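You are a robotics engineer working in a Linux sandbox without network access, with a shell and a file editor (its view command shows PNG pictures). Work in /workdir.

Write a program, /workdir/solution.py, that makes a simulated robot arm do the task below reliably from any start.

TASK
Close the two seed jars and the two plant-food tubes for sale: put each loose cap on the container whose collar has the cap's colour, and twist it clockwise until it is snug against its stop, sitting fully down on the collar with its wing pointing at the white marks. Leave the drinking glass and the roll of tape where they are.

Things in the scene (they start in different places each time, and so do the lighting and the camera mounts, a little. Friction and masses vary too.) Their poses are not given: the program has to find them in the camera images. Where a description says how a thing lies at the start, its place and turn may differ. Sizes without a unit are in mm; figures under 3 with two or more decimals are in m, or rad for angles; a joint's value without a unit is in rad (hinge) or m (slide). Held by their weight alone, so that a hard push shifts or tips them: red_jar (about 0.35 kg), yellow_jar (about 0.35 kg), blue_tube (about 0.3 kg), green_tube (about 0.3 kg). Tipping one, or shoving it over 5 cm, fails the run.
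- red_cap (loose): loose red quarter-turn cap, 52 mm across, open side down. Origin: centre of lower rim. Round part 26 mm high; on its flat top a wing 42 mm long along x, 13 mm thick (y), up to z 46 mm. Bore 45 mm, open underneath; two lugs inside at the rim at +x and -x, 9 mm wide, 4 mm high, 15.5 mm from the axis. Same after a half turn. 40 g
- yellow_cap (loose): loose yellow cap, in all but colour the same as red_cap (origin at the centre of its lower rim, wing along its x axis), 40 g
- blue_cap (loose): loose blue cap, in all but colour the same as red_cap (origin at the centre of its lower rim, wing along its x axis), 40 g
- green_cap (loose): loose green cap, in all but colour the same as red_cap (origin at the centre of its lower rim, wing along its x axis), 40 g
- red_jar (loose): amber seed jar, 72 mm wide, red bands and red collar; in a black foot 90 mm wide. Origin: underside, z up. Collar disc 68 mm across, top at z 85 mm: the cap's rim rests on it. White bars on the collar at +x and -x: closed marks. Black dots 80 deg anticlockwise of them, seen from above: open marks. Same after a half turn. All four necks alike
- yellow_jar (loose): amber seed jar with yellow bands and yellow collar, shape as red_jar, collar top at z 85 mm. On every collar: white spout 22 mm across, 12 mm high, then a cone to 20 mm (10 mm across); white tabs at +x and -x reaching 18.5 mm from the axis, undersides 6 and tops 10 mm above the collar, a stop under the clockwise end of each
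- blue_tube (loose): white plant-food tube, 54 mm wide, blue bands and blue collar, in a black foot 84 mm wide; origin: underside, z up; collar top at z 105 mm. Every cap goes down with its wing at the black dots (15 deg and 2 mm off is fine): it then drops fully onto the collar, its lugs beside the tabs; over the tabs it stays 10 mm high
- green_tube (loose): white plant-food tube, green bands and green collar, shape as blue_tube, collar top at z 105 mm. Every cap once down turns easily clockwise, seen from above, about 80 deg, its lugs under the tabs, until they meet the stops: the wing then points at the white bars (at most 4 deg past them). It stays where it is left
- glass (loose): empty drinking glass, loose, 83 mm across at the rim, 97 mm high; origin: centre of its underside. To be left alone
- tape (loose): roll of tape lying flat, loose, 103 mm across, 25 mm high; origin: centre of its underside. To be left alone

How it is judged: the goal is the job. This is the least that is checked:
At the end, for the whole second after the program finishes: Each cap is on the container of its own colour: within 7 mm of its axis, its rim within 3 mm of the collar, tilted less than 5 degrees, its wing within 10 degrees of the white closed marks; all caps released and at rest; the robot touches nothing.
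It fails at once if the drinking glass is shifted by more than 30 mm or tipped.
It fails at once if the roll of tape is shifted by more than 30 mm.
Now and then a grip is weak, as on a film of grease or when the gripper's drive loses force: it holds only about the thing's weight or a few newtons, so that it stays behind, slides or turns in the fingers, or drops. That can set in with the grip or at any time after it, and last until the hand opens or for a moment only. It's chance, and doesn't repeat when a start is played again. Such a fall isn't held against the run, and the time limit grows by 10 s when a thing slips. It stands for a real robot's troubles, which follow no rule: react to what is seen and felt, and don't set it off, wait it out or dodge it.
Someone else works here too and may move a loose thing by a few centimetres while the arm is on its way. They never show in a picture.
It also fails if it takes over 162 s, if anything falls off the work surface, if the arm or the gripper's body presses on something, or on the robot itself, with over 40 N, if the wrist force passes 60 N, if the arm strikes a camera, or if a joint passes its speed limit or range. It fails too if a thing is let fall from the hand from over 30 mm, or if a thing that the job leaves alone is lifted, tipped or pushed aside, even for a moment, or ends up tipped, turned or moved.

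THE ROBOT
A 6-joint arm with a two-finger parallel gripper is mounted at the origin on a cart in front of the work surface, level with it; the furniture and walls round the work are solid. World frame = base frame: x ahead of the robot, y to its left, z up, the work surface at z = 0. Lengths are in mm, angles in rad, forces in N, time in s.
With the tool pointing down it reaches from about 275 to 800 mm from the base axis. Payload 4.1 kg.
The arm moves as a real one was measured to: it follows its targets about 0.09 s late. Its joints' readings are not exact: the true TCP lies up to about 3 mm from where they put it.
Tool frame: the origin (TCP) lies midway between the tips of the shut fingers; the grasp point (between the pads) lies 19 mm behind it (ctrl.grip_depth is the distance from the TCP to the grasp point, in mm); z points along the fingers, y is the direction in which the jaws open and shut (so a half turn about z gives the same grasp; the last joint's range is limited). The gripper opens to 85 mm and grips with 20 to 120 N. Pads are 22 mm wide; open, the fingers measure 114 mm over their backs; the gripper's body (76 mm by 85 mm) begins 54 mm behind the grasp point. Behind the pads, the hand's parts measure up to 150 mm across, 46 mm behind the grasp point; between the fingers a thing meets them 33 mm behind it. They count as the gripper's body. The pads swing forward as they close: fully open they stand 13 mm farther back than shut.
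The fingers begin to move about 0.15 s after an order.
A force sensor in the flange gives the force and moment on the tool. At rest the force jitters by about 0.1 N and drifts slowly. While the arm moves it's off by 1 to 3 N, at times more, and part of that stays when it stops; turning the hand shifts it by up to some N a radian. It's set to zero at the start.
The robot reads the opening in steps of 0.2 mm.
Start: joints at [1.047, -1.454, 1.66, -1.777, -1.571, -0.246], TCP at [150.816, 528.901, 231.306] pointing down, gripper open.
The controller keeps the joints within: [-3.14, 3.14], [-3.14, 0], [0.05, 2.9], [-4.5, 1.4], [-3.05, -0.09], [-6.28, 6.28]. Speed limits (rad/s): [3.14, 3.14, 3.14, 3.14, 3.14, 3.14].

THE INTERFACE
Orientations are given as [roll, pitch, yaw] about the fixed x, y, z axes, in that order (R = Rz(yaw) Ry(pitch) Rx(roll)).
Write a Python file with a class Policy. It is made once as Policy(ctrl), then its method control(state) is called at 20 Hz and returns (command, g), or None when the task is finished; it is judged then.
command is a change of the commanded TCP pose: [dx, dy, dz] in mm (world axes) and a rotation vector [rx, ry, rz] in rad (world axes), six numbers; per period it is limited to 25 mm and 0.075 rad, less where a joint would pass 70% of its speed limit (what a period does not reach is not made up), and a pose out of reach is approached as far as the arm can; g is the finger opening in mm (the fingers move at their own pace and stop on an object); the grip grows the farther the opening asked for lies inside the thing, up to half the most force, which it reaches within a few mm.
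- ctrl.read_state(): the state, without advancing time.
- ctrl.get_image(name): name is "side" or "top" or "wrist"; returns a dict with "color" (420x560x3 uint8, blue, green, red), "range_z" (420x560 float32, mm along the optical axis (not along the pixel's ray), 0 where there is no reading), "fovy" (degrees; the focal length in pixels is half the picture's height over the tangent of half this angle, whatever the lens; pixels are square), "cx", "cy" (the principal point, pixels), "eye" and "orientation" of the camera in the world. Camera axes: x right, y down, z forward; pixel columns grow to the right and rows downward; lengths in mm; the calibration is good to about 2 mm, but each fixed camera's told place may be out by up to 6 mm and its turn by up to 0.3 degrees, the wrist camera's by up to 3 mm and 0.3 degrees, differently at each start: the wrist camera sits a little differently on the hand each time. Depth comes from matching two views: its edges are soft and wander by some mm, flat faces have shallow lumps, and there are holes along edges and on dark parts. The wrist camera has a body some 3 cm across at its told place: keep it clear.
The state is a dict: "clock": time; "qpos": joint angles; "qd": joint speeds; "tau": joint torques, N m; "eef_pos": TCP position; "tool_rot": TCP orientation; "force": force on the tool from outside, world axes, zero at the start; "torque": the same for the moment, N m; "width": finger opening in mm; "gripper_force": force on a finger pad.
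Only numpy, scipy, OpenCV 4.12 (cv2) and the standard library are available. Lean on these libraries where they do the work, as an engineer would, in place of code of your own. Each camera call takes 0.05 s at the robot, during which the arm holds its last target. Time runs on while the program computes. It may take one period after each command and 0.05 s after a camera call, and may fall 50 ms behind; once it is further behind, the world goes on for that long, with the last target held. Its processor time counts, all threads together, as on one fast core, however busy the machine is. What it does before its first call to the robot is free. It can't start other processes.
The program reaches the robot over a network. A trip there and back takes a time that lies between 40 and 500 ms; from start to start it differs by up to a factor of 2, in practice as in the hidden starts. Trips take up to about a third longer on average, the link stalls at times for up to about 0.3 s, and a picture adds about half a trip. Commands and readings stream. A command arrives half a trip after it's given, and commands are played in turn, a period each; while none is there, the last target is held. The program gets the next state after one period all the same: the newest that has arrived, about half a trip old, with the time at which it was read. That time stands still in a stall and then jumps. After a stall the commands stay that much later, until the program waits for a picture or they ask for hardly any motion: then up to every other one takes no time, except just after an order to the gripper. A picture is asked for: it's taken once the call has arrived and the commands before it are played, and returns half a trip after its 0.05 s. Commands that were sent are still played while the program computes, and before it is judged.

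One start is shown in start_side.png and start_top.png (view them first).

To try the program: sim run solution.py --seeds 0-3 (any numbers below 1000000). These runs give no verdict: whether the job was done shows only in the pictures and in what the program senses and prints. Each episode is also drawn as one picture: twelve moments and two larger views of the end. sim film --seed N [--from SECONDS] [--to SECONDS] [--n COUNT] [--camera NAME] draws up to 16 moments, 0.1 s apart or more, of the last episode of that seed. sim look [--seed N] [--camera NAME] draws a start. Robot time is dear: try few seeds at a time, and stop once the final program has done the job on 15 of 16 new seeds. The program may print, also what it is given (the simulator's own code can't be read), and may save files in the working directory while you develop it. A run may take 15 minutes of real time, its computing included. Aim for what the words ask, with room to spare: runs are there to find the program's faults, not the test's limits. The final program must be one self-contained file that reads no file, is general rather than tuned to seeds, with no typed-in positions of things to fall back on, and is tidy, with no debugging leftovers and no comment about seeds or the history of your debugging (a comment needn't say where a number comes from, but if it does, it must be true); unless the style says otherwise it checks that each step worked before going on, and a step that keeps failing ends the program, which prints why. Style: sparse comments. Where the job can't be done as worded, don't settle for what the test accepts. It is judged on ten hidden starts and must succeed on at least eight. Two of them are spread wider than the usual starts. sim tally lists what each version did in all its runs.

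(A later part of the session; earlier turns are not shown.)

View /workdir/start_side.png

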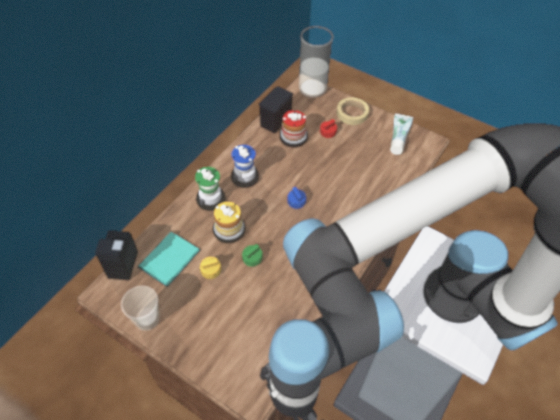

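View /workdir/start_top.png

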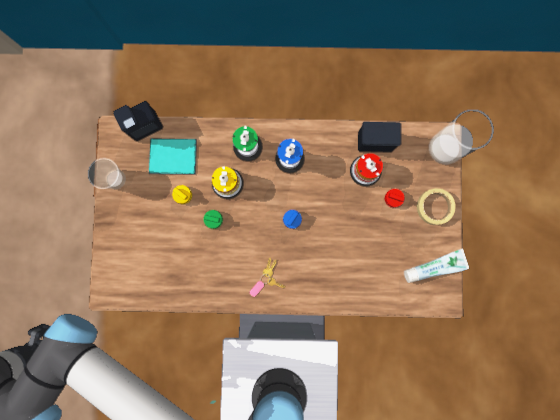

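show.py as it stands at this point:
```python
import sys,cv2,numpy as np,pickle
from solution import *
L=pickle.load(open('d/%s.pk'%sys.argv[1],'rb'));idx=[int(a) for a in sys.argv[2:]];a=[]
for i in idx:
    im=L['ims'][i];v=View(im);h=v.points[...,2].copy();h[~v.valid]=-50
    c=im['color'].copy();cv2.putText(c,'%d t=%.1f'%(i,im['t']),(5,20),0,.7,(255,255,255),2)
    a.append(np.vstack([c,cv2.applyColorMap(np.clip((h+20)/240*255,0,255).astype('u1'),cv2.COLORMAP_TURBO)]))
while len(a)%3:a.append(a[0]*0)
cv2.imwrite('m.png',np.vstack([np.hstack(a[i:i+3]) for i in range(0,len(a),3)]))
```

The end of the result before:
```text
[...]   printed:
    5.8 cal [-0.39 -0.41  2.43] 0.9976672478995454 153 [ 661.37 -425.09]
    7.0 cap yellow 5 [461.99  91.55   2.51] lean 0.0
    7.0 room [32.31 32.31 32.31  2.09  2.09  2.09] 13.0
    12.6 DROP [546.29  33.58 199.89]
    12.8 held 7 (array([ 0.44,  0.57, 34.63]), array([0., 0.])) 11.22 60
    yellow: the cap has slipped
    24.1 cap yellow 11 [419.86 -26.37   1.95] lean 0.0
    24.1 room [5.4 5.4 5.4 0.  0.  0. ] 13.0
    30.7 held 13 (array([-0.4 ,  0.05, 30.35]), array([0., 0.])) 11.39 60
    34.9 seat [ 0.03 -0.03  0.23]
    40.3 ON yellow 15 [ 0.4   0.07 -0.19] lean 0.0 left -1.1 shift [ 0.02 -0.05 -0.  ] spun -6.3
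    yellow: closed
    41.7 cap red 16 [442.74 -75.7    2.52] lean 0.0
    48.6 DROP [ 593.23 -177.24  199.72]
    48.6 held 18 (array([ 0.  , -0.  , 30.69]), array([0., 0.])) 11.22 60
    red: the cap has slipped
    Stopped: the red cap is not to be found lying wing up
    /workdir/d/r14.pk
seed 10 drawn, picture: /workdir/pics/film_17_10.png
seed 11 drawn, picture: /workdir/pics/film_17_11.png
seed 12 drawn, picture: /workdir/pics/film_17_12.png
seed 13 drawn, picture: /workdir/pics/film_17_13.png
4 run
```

```bash
cd /workdir; python3 show.py r13 8 14 15 ; cp m.png m2.png; python3 show.py r14 19 20 21; python3 -c "
import cv2,numpy as np
cv2.imwrite('m.png',np.vstack([cv2.imread('m2.png'),cv2.imread('m.png')]))"
```

View /workdir/m.png

View /workdir/pics/film_17_13.png

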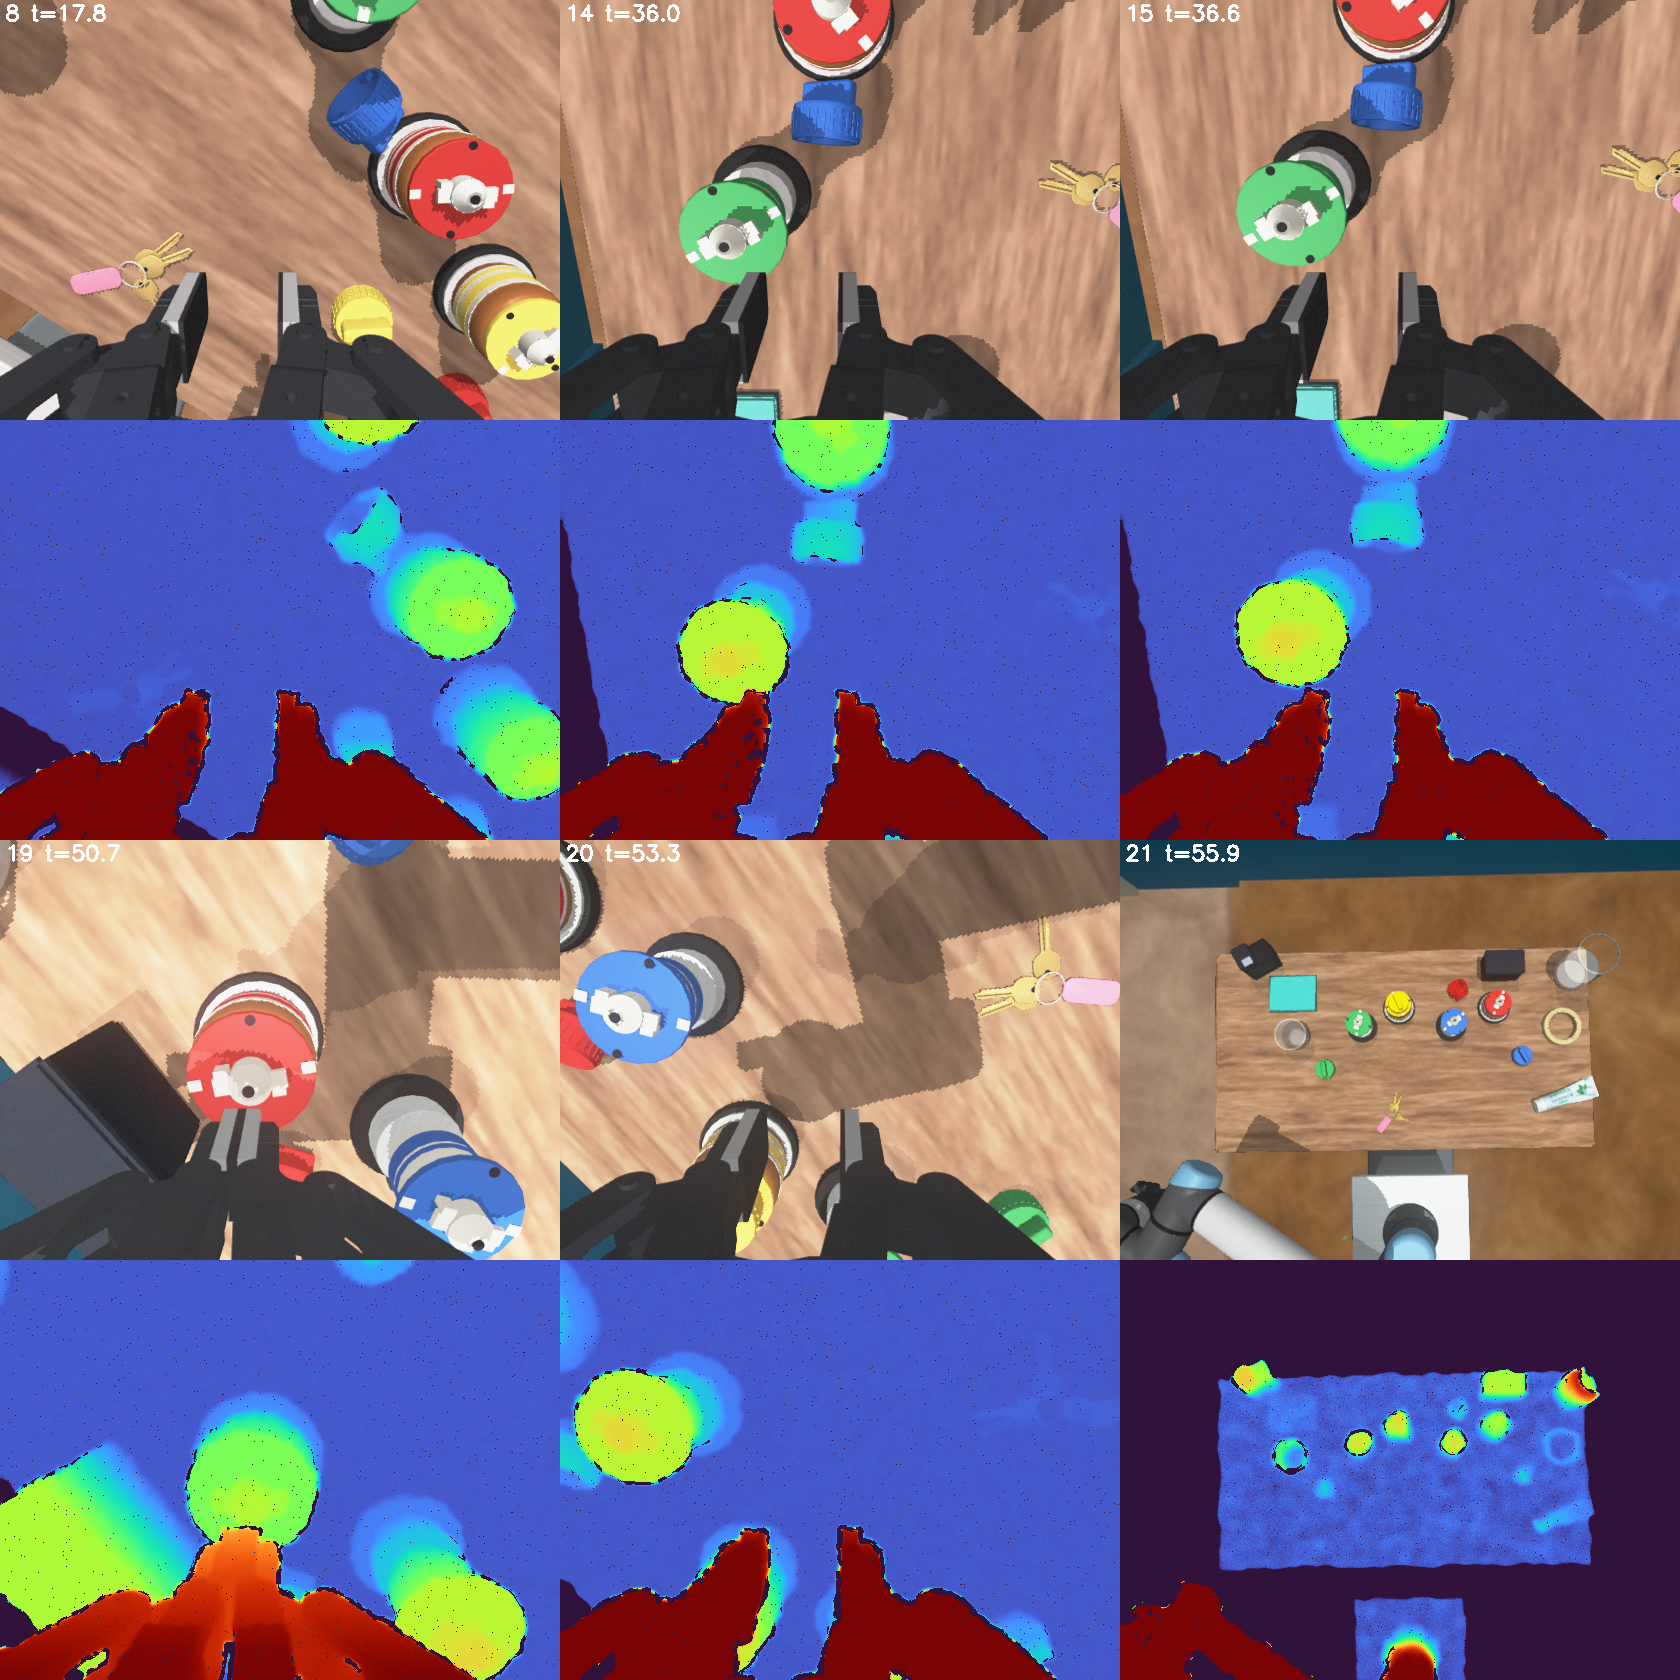

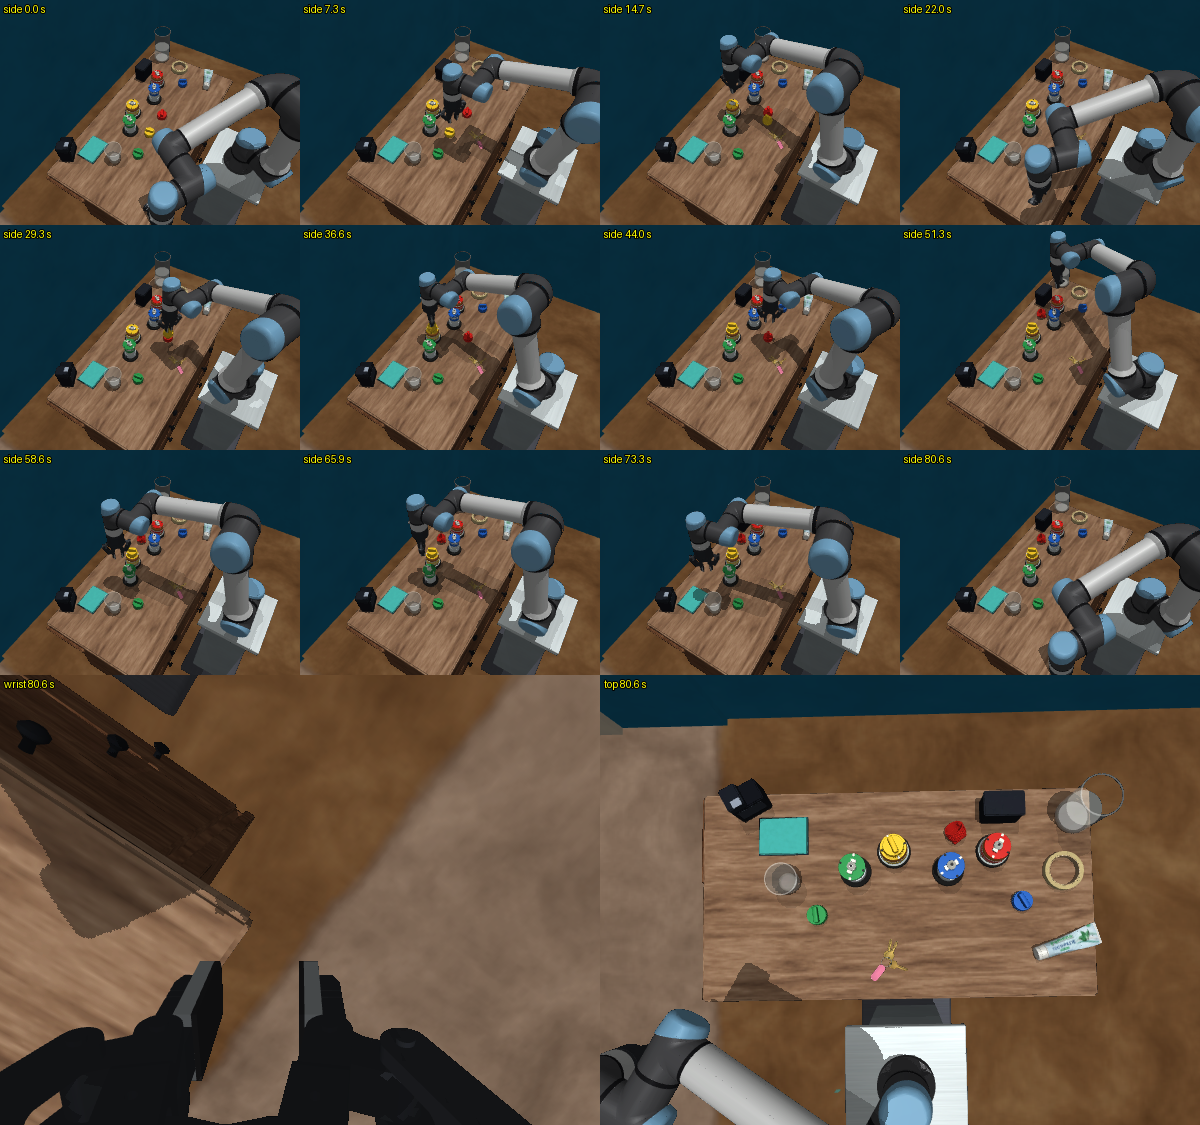

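```bash
cd /workdir; cat > pk.py <<'E'
import sys,numpy as np,pickle
for f in sys.argv[1:]:
    L=pickle.load(open('d/%s.pk'%f,'rb'));g=L['log'];F=np.array([s['force'] for s in g]);T=np.array([s['clock'] for s in g])
    d=np.array([np.linalg.norm(F[i]-F[max(0,i-8)]) for i in range(len(F))]);o=[]
    while d.max()>9 and len(o)<6:
        i=d.argmax();o.append('t%.1f z%.0f %.0fN'%(T[i],g[i]['eef_pos'][2],d[i]));d[max(0,i-20):i+20]=0
    q=np.array([s['qpos'] for s in g]);print(f,o,'q6',q[:,5].min().round(1),q[:,5].max().round(1),'max|F|',np.linalg.norm(F,axis=1).max().round())
E
python3 pk.py r7 r8 r9 r10 r11 r12 r15 r16
```

```bash
cd /workdir; cat solution.py | sed -n '/^class Policy/,$p'
```

```text
r7 ['t56.1 z138 18N', 't37.6 z138 17N', 't74.2 z119 17N', 't19.2 z118 16N', 't12.0 z33 13N', 't30.6 z33 12N'] q6 -2.6 2.6 max|F| 18.0
r8 ['t17.0 z115 27N', 't54.3 z117 19N', 't27.9 z31 17N', 't72.5 z136 16N', 't47.1 z30 15N', 't65.4 z31 15N'] q6 -1.4 3.7 max|F| 26.0
r9 ['t76.8 z136 23N', 't58.7 z136 22N', 't19.5 z117 19N', 't39.6 z116 19N', 't30.4 z31 15N', 't51.0 z31 13N'] q6 -1.5 2.5 max|F| 22.0
r10 ['t17.0 z182 23N', 't77.8 z118 22N', 't60.2 z139 16N', 't21.9 z144 16N', 't36.2 z32 14N', 't43.4 z118 13N'] q6 -2.0 3.5 max|F| 24.0
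r11 ['t32.8 z32 30N', 't19.4 z137 23N', 't60.0 z137 23N', 't40.1 z117 18N', 't79.4 z118 18N'] q6 -2.6 3.7 max|F| 28.0
r12 ['t92.9 z138 20N', 't41.9 z118 19N', 't74.6 z138 15N', 't23.8 z118 15N', 't16.5 z33 12N'] q6 -1.3 4.2 max|F| 20.0
r15 ['t26.7 z118 21N', 't115.7 z118 20N', 't81.0 z183 18N', 't63.0 z138 18N', 't12.4 z33 13N', 't94.0 z138 12N'] q6 -2.9 3.8 max|F| 21.0
r16 ['t86.1 z44 35N', 't115.9 z116 20N', 't77.5 z31 16N', 't92.1 z32 16N', 't42.3 z31 16N', 't109.9 z31 15N'] q6 -1.4 3.5 max|F| 34.0
```

```text
class Policy:
    def __init__(self, ctrl):
        self.ctrl = ctrl
        self.state = None
        self.pose = None
        self.home = None
        self.opening = ACROSS.opening
        self.grip = None
        self.camera = None  # in the tool frame, as told
        self.camera_error = np.zeros(3)
        self.depth_scale = 1.0
        self.tall = None
        self.caps, self.collars = {}, {}
        self.closed = []
        self.steps = self.run()

    def control(self, state):
        self.state = state
        try:
            return next(self.steps, None)
        except Abort as reason:
            print("Stopped:", reason)
            return None

    # Motion. Each step is a generator of commands, one per period.

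    def command(self, pose):
        turn = (rotation(pose) * rotation(self.pose).inv()).as_rotvec()
        change = np.r_[pose[:3] - self.pose[:3], turn]
        self.pose = pose
        yield change, self.opening

    def wait(self, seconds):
        for _ in range(round(seconds / PERIOD)):
            yield np.zeros(6), self.opening

    def follow(self, path, seconds):
        """Runs along path(0..1), easing in and out."""
        count = int(np.ceil(max(seconds, 0.25) / PERIOD))
        for t in np.arange(1, count + 1) / count:
            yield from self.command(path(t * t * (3 - 2 * t)))

    def move(self, goal, speed=400.0):
        """Moves round the base axis rather than straight, which keeps the path within reach."""
        start, end = (np.r_[np.hypot(*p[:2]), bearing(p), p[2:]] for p in (self.pose, goal))
        span = end - start
        length = np.linalg.norm([span[0], span[1] * max(start[0], end[0]), span[2]])
        turn = max(np.linalg.norm(span[3:]) / 1.4, abs(span[3] - span[1]) / 1.9, abs(span[1]) / 1.2)

        def path(t):
            radius, angle, *rest = start + t * span
            return np.r_[radius * heading(angle)[:2], rest]

        yield from self.follow(path, max(1.5 * length / speed, 1.5 * turn, np.sqrt(6 * length / 1500)))

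    def rise(self):
        if self.pose[2] < TRAVEL_Z - 1:
            yield from self.move(np.r_[self.pose[:2], TRAVEL_Z, self.pose[3:]])

    def settle(self):
        """Waits until the arm's readings have caught up with the commands."""
        for _ in range(25):
            yield from self.wait(PERIOD)
            if np.linalg.norm(self.state["eef_pos"] - self.pose[:3]) < 0.3 and np.abs(self.state["qd"]).max() < 0.02:
                return
        self.adopt_reading()

    def adopt_reading(self):
        """Takes the pose that the arm reports as the commanded one."""
        turn = Rotation.from_euler("xyz", self.state["tool_rot"])
        yaw = self.state["qpos"][0] - self.state["qpos"][5]
        tilt = tilt_towards(-turn.as_matrix()[:, 2])
        rest = turn * rotation(np.r_[0, 0, 0, yaw, tilt]).inv()
        self.pose = np.r_[self.state["eef_pos"], yaw + rest.as_rotvec()[2], tilt]

    def feel_towards(self, goal, lead, unloaded):
        """Creeps to the point goal, never more than lead ahead of the arm; True if it met something."""
        way = goal - self.pose[:3]
        way /= np.linalg.norm(way)
        for _ in range(200):
            force = self.state["force"] - unloaded
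            if -force @ way > CONTACT_N or np.linalg.norm(force) > 2 * CONTACT_N:
                yield from self.command(np.r_[self.state["eef_pos"], self.pose[3:]])
                return True
            if (goal - self.state["eef_pos"]) @ way < 0.3:
                return False
            ahead = (self.pose[:3] - self.state["eef_pos"]) @ way
            step = np.clip(min(lead - ahead, (goal - self.pose[:3]) @ way), 0, lead / 4)
            yield from self.command(np.r_[self.pose[:3] + step * way, self.pose[3:]])
        return True

    def set_opening(self, opening):
        self.opening = opening
        yield from self.wait(0.4)
        widths = []
        while len(widths) < 30:
            clock = self.state["clock"]
            yield from self.wait(PERIOD)
            if self.state["clock"] > clock:
                widths.append(self.state["width"])
            if len(widths) >= 4 and np.ptp(widths[-4:]) < 0.3:
                break

    def yaw_cost(self, yaw, spot):
        """Prefers a short turn that leaves the last joint near the middle of its range."""
        last_joint = bearing(spot) - yaw
        return abs(yaw - self.pose[3]) + 5 * max(0.0, abs(last_joint) - 3.0)

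    def yaws(self, direction):
        """The nearest yaws that lie along direction."""
        return self.pose[3] + half_turn(direction - self.pose[3]) + np.pi * np.array([0, -1, 1])

    # Looking

    def picture(self):
        yield from self.settle()
        shift = rotation(self.pose).apply(self.camera_error)
        return View(self.ctrl.get_image("wrist"), shift, self.depth_scale).level()

    def look_at(self, spot, yaw=None):
        yaw = self.pose[3] if yaw is None else yaw
        offset = np.array([self.camera[0] - LOOK_BACK, self.camera[1], 0])
        for turn in np.radians([0, 30, -30, 60, -60, 90, -90, 135, -135, 180]):
            pose = np.r_[0, 0, TRAVEL_Z, yaw + turn, 0, 0]
            pose[:2] = (spot - rotation(pose).apply(offset))[:2]
            room = np.linalg.norm(self.tall - pose[:2], axis=1).min(initial=999)
            if REACH[0] < np.hypot(*pose[:2]) < REACH[1] and room > 90:
                break
        else:
            raise Abort(f"the place {spot[:2].round()} is out of reach")
        yield from self.rise()
        yield from self.move(pose)
        return (yield from self.picture())

    def look_from_above(self):
        """Finds the open containers and their caps with the arm out of the overhead picture."""
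        if np.linalg.norm(self.pose[:3] - self.home[:3]) > 1:
            yield from self.rise()
            swing = bearing(self.home) - bearing(self.pose)
            yield from self.move(np.r_[self.home[:3], self.pose[3] + swing, 0, 0], 500)
        for _ in range(3):
            yield from self.settle()
            view = View(self.ctrl.get_image("top"))
            caps, collars = survey(view)
            self.tall = self.tall_things(view)
            self.collars.update(collars)
            if len(self.collars) == len(TINTS):
                # A cap that shows nowhere else may lie on its own collar.
                self.caps = {**self.collars, **caps}
                return
        raise Abort(f"no container seen for {sorted(set(TINTS) - set(self.collars))}")

    def tall_things(self, view):
        """Places where something other than the parked arm reaches up to the travelling hand."""
        tall = view.valid & (view.points[..., 2] > TRAVEL_Z - 40)
        places = view.points[~grow(~tall, 1)][:, :2]
        return places[np.abs(places @ heading(bearing(self.home) + np.pi / 2)[:2]) > 350]

    def locate_collar(self, colour, yaw=None):
        for _ in range(3):
            view = yield from self.look_at(self.collars[colour], yaw)
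            collar = find_collar(view, colour, self.collars[colour])
            if collar is None:
                yield from self.look_from_above()
                continue
            moved = np.linalg.norm((collar.centre - self.collars[colour])[:2])
            self.collars[colour] = collar.centre
            if moved < 15 and collar.marks is not None:
                return view, collar
        raise Abort(f"the {colour} collar and its marks cannot be made out")

    def find_cap_and_collar(self, view, colour):
        collar = None
        if np.linalg.norm((self.caps[colour] - self.collars[colour])[:2]) < 170:
            collar = find_collar(view, colour, self.collars[colour])
        return find_cap(view, colour, self.caps[colour], collar), collar

    def locate_cap(self, colour):
        for _ in range(4):
            view = yield from self.look_at(self.caps[colour])
            cap, collar = self.find_cap_and_collar(view, colour)
            if cap is None:
                yield from self.look_from_above()
                continue
            moved = np.linalg.norm((cap.rim - self.caps[colour])[:2])
            self.caps[colour] = cap.rim
            if moved < 15:
                return view, cap, collar
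        raise Abort(f"the {colour} cap is not to be found lying wing up")

    def calibrate(self, colour):
        """Scales the depth by a collar's height, and places the camera on the hand by turning over it."""
        view, first = yield from self.locate_collar(colour)
        self.depth_scale = np.clip(COLLAR_Z[colour] / (first.centre[2] - view.table), 0.985, 1.015)
        _, first = yield from self.locate_collar(colour)
        for _ in range(3):
            before = rotation(self.pose).as_matrix()
            turn = np.radians(100) * np.sign(bearing(self.pose) - self.pose[3] + 1e-6)
            view, second = yield from self.locate_collar(colour, self.pose[3] + turn)
            change = (before - rotation(self.pose).as_matrix())[:2, :2]
            error = np.linalg.lstsq(change, (second.centre - first.centre)[:2], rcond=None)[0]
            if np.linalg.norm(error) < 6:
                # The error in height is shared between the camera's mount and the arm.
                self.camera_error = np.r_[error, view.table / 2]
                return
            first = second
        raise Abort("the wrist camera's views do not agree")

    # The job

    def choose_grasp(self, view, cap):
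        hand = grow(view.valid & (view.points[..., 2] > TRAVEL_Z - 15), 12)
        raised = view.valid & (view.points[..., 2] > CAP_H - 10)
        obstacles = view.points[raised & ~hand & ~view.within(cap.rim, CAP_R + 5)][::2]
        ring = CAP_R * np.array([heading(a) for a in np.linspace(0, 2 * np.pi, 24)]) + (CAP_H + WING_H) * UP
        obstacles = np.vstack([obstacles] + [self.collars[c] + ring for c in self.closed])
        options = []
        for grip in (ACROSS, LENGTHWISE):
            for yaw in self.yaws(cap.wing + grip.turn):
                room = clearance(grasp_pose(cap, yaw, TIP_GAP), grip, obstacles, self.camera)
                cost = self.yaw_cost(yaw, cap.rim) + 8 * (grip is LENGTHWISE) + 4 * max(0, 10 - room)
                options.append((cost, room, yaw, grip))
        _, room, yaw, grip = min(options)
        if room <= 0:
            raise Retry("there is no room for the hand round the cap")
        return yaw, grip

    def grasp(self, colour, view, cap):
        if lean(cap.axis) > np.radians(40):
            raise Retry("the cap lies too steeply to be gripped")
        yaw, grip = self.choose_grasp(view, cap)
        self.opening = grip.opening
        above = grasp_pose(cap, yaw, WING_H + 10)
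        yield from self.move(np.r_[above[:2], TRAVEL_Z, above[3:]])
        yield from self.move(above, 300)

        seen, _ = self.find_cap_and_collar((yield from self.picture()), colour)
        if seen is not None:
            self.caps[colour] = seen.rim
        if seen is None or np.linalg.norm(seen.rim - cap.rim) > 5 or abs(half_turn(seen.wing - cap.wing)) > 0.2:
            raise Retry("the cap has moved")
        unloaded = self.state["force"]
        if (yield from self.feel_towards(grasp_pose(cap, yaw, TIP_GAP)[:3], 5.0, unloaded)):
            raise Retry("the fingers met something on the way down")
        self.grip = grip
        for _ in range(2):
            yield from self.set_opening(0.0)
            if self.is_holding() and self.state["gripper_force"] > FIRM_N:
                return cap
            yield from self.set_opening(grip.opening)
        raise Retry("the fingers get no firm hold of the wing")

    def is_holding(self):
        return abs(self.state["width"] - self.grip.width) < 3

    def release(self):
        yield from self.set_opening(self.grip.opening)
        self.grip = None

    def put_back(self, picked_at):
        """Sets down whatever is still between the fingers where it was picked up."""
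        yield from self.rise()
        if self.state["width"] > 3:
            yield from self.move(np.r_[picked_at[:2], TRAVEL_Z, picked_at[3:]])
            yield from self.move(picked_at + np.r_[30 * UP, 0, 0, 0], 300)
            yield from self.settle()
            yield from self.feel_towards(picked_at[:3], 3.0, self.state["force"])
        yield from self.release()

    def seat(self, colour):
        """Lowers the held cap onto its collar, wing at the open marks; returns both, or None."""
        view, collar = yield from self.locate_collar(colour)
        held = find_held_cap(view, colour, self.pose) if self.is_holding() else None
        if held is None:
            raise Retry("the cap has slipped")
        to_tool = rotation(self.pose).inv()
        rim, axis = to_tool.apply(held.rim - self.pose[:3]), to_tool.apply(held.axis)

        def placing(yaw, centre):
            tilt = -tilt_towards(rotation(np.r_[0, 0, 0, yaw, 0, 0]).apply(axis))
            pose = np.r_[0, 0, 0, yaw, tilt]
            pose[:3] = centre - rotation(pose).apply(rim)
            return pose

        yaw = min(self.yaws(collar.marks + OPEN_ANGLE + self.grip.turn),
                  key=lambda y: self.yaw_cost(y, collar.centre) + self.yaw_cost(y - OPEN_ANGLE, collar.centre) / 4)
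        above = placing(yaw, collar.centre + (SPOUT_H + 5) * UP)
        yield from self.move(np.r_[above[:2], max(above[2], TRAVEL_Z - 15), above[3:]])
        yield from self.move(above, 200)
        if not collar_in_place((yield from self.picture()), colour, collar):
            return None
        if not self.is_holding():
            raise Retry("the cap has slipped")

        unloaded = self.state["force"]
        down = placing(yaw, collar.centre)[:3]
        for height, lead in ((13.0, 5.0), (-3.0, 2.0)):
            if (yield from self.feel_towards(down + height * UP, lead, unloaded)):
                break
        if self.pose[2] - down[2] > 2.0:
            return None
        yield from self.move(self.pose + np.r_[0.5 * UP, 0, 0, 0])
        return Cap(self.pose[:3] + rotation(self.pose).apply(rim), UP, yaw - self.grip.turn), collar

    def twist(self, cap, collar):
        """Turns the seated cap about its own axis, slowly into the stop, where the container gives way."""
        start = self.pose.copy()

        def turned(angle):
            turn = Rotation.from_rotvec(-angle * UP)
            position = cap.rim + turn.apply(start[:3] - cap.rim)
            return np.r_[position, start[3] - angle, turn.apply([*start[4:], 0])[:2]]

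        left = turn_left(cap, collar)
        free = max(0.0, left - np.radians(8))
        yield from self.follow(lambda t: turned(t * free), 1.5 * free / 1.2)
        yield from self.settle()
        for angle in np.arange(free, left + OVERTURN, np.radians(0.7)):
            yield from self.command(turned(angle))
        yield from self.settle()

    def carry_and_seat(self, colour):
        picked_at = self.pose.copy()
        try:
            for _ in range(3):
                yield from self.rise()
                if not self.is_holding():
                    raise Retry("the cap has slipped")
                seated = yield from self.seat(colour)
                if seated:
                    return seated
            raise Retry("the cap does not go down on the collar")
        except Retry:
            yield from self.put_back(picked_at)
            raise

    def close(self, colour):
        for attempt in range(ATTEMPTS + 1):
            view, cap, collar = yield from self.locate_cap(colour)
            seated = is_seated(cap, collar) and collar.marks is not None
            if seated and turn_left(cap, collar) < np.radians(3):
                self.closed.append(colour)
                print(f"{colour}: closed")
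                return
            if attempt == ATTEMPTS:
                break
            try:
                cap = yield from self.grasp(colour, view, cap)
                if not seated:
                    cap, collar = yield from self.carry_and_seat(colour)
                yield from self.twist(cap, collar)
                yield from self.release()
                self.caps[colour] = collar.centre
            except Retry as reason:
                print(f"{colour}: {reason}")
        raise Abort(f"the {colour} cap is still not closed after {ATTEMPTS} attempts")

    def run(self):
        self.adopt_reading()
        self.home = self.pose.copy()
        self.camera = rotation(self.pose).inv().apply(self.ctrl.get_image("wrist")["eye"] - self.pose[:3])
        yield from self.look_from_above()
        yield from self.calibrate(max(self.collars, key=lambda c: self.collars[c][1]))
        while len(self.closed) < len(TINTS):
            waiting = [c for c in TINTS if c not in self.closed]
            yield from self.close(min(waiting, key=lambda c: np.linalg.norm((self.caps[c] - self.pose[:3])[:2])))
        print("All four caps are closed.")
```

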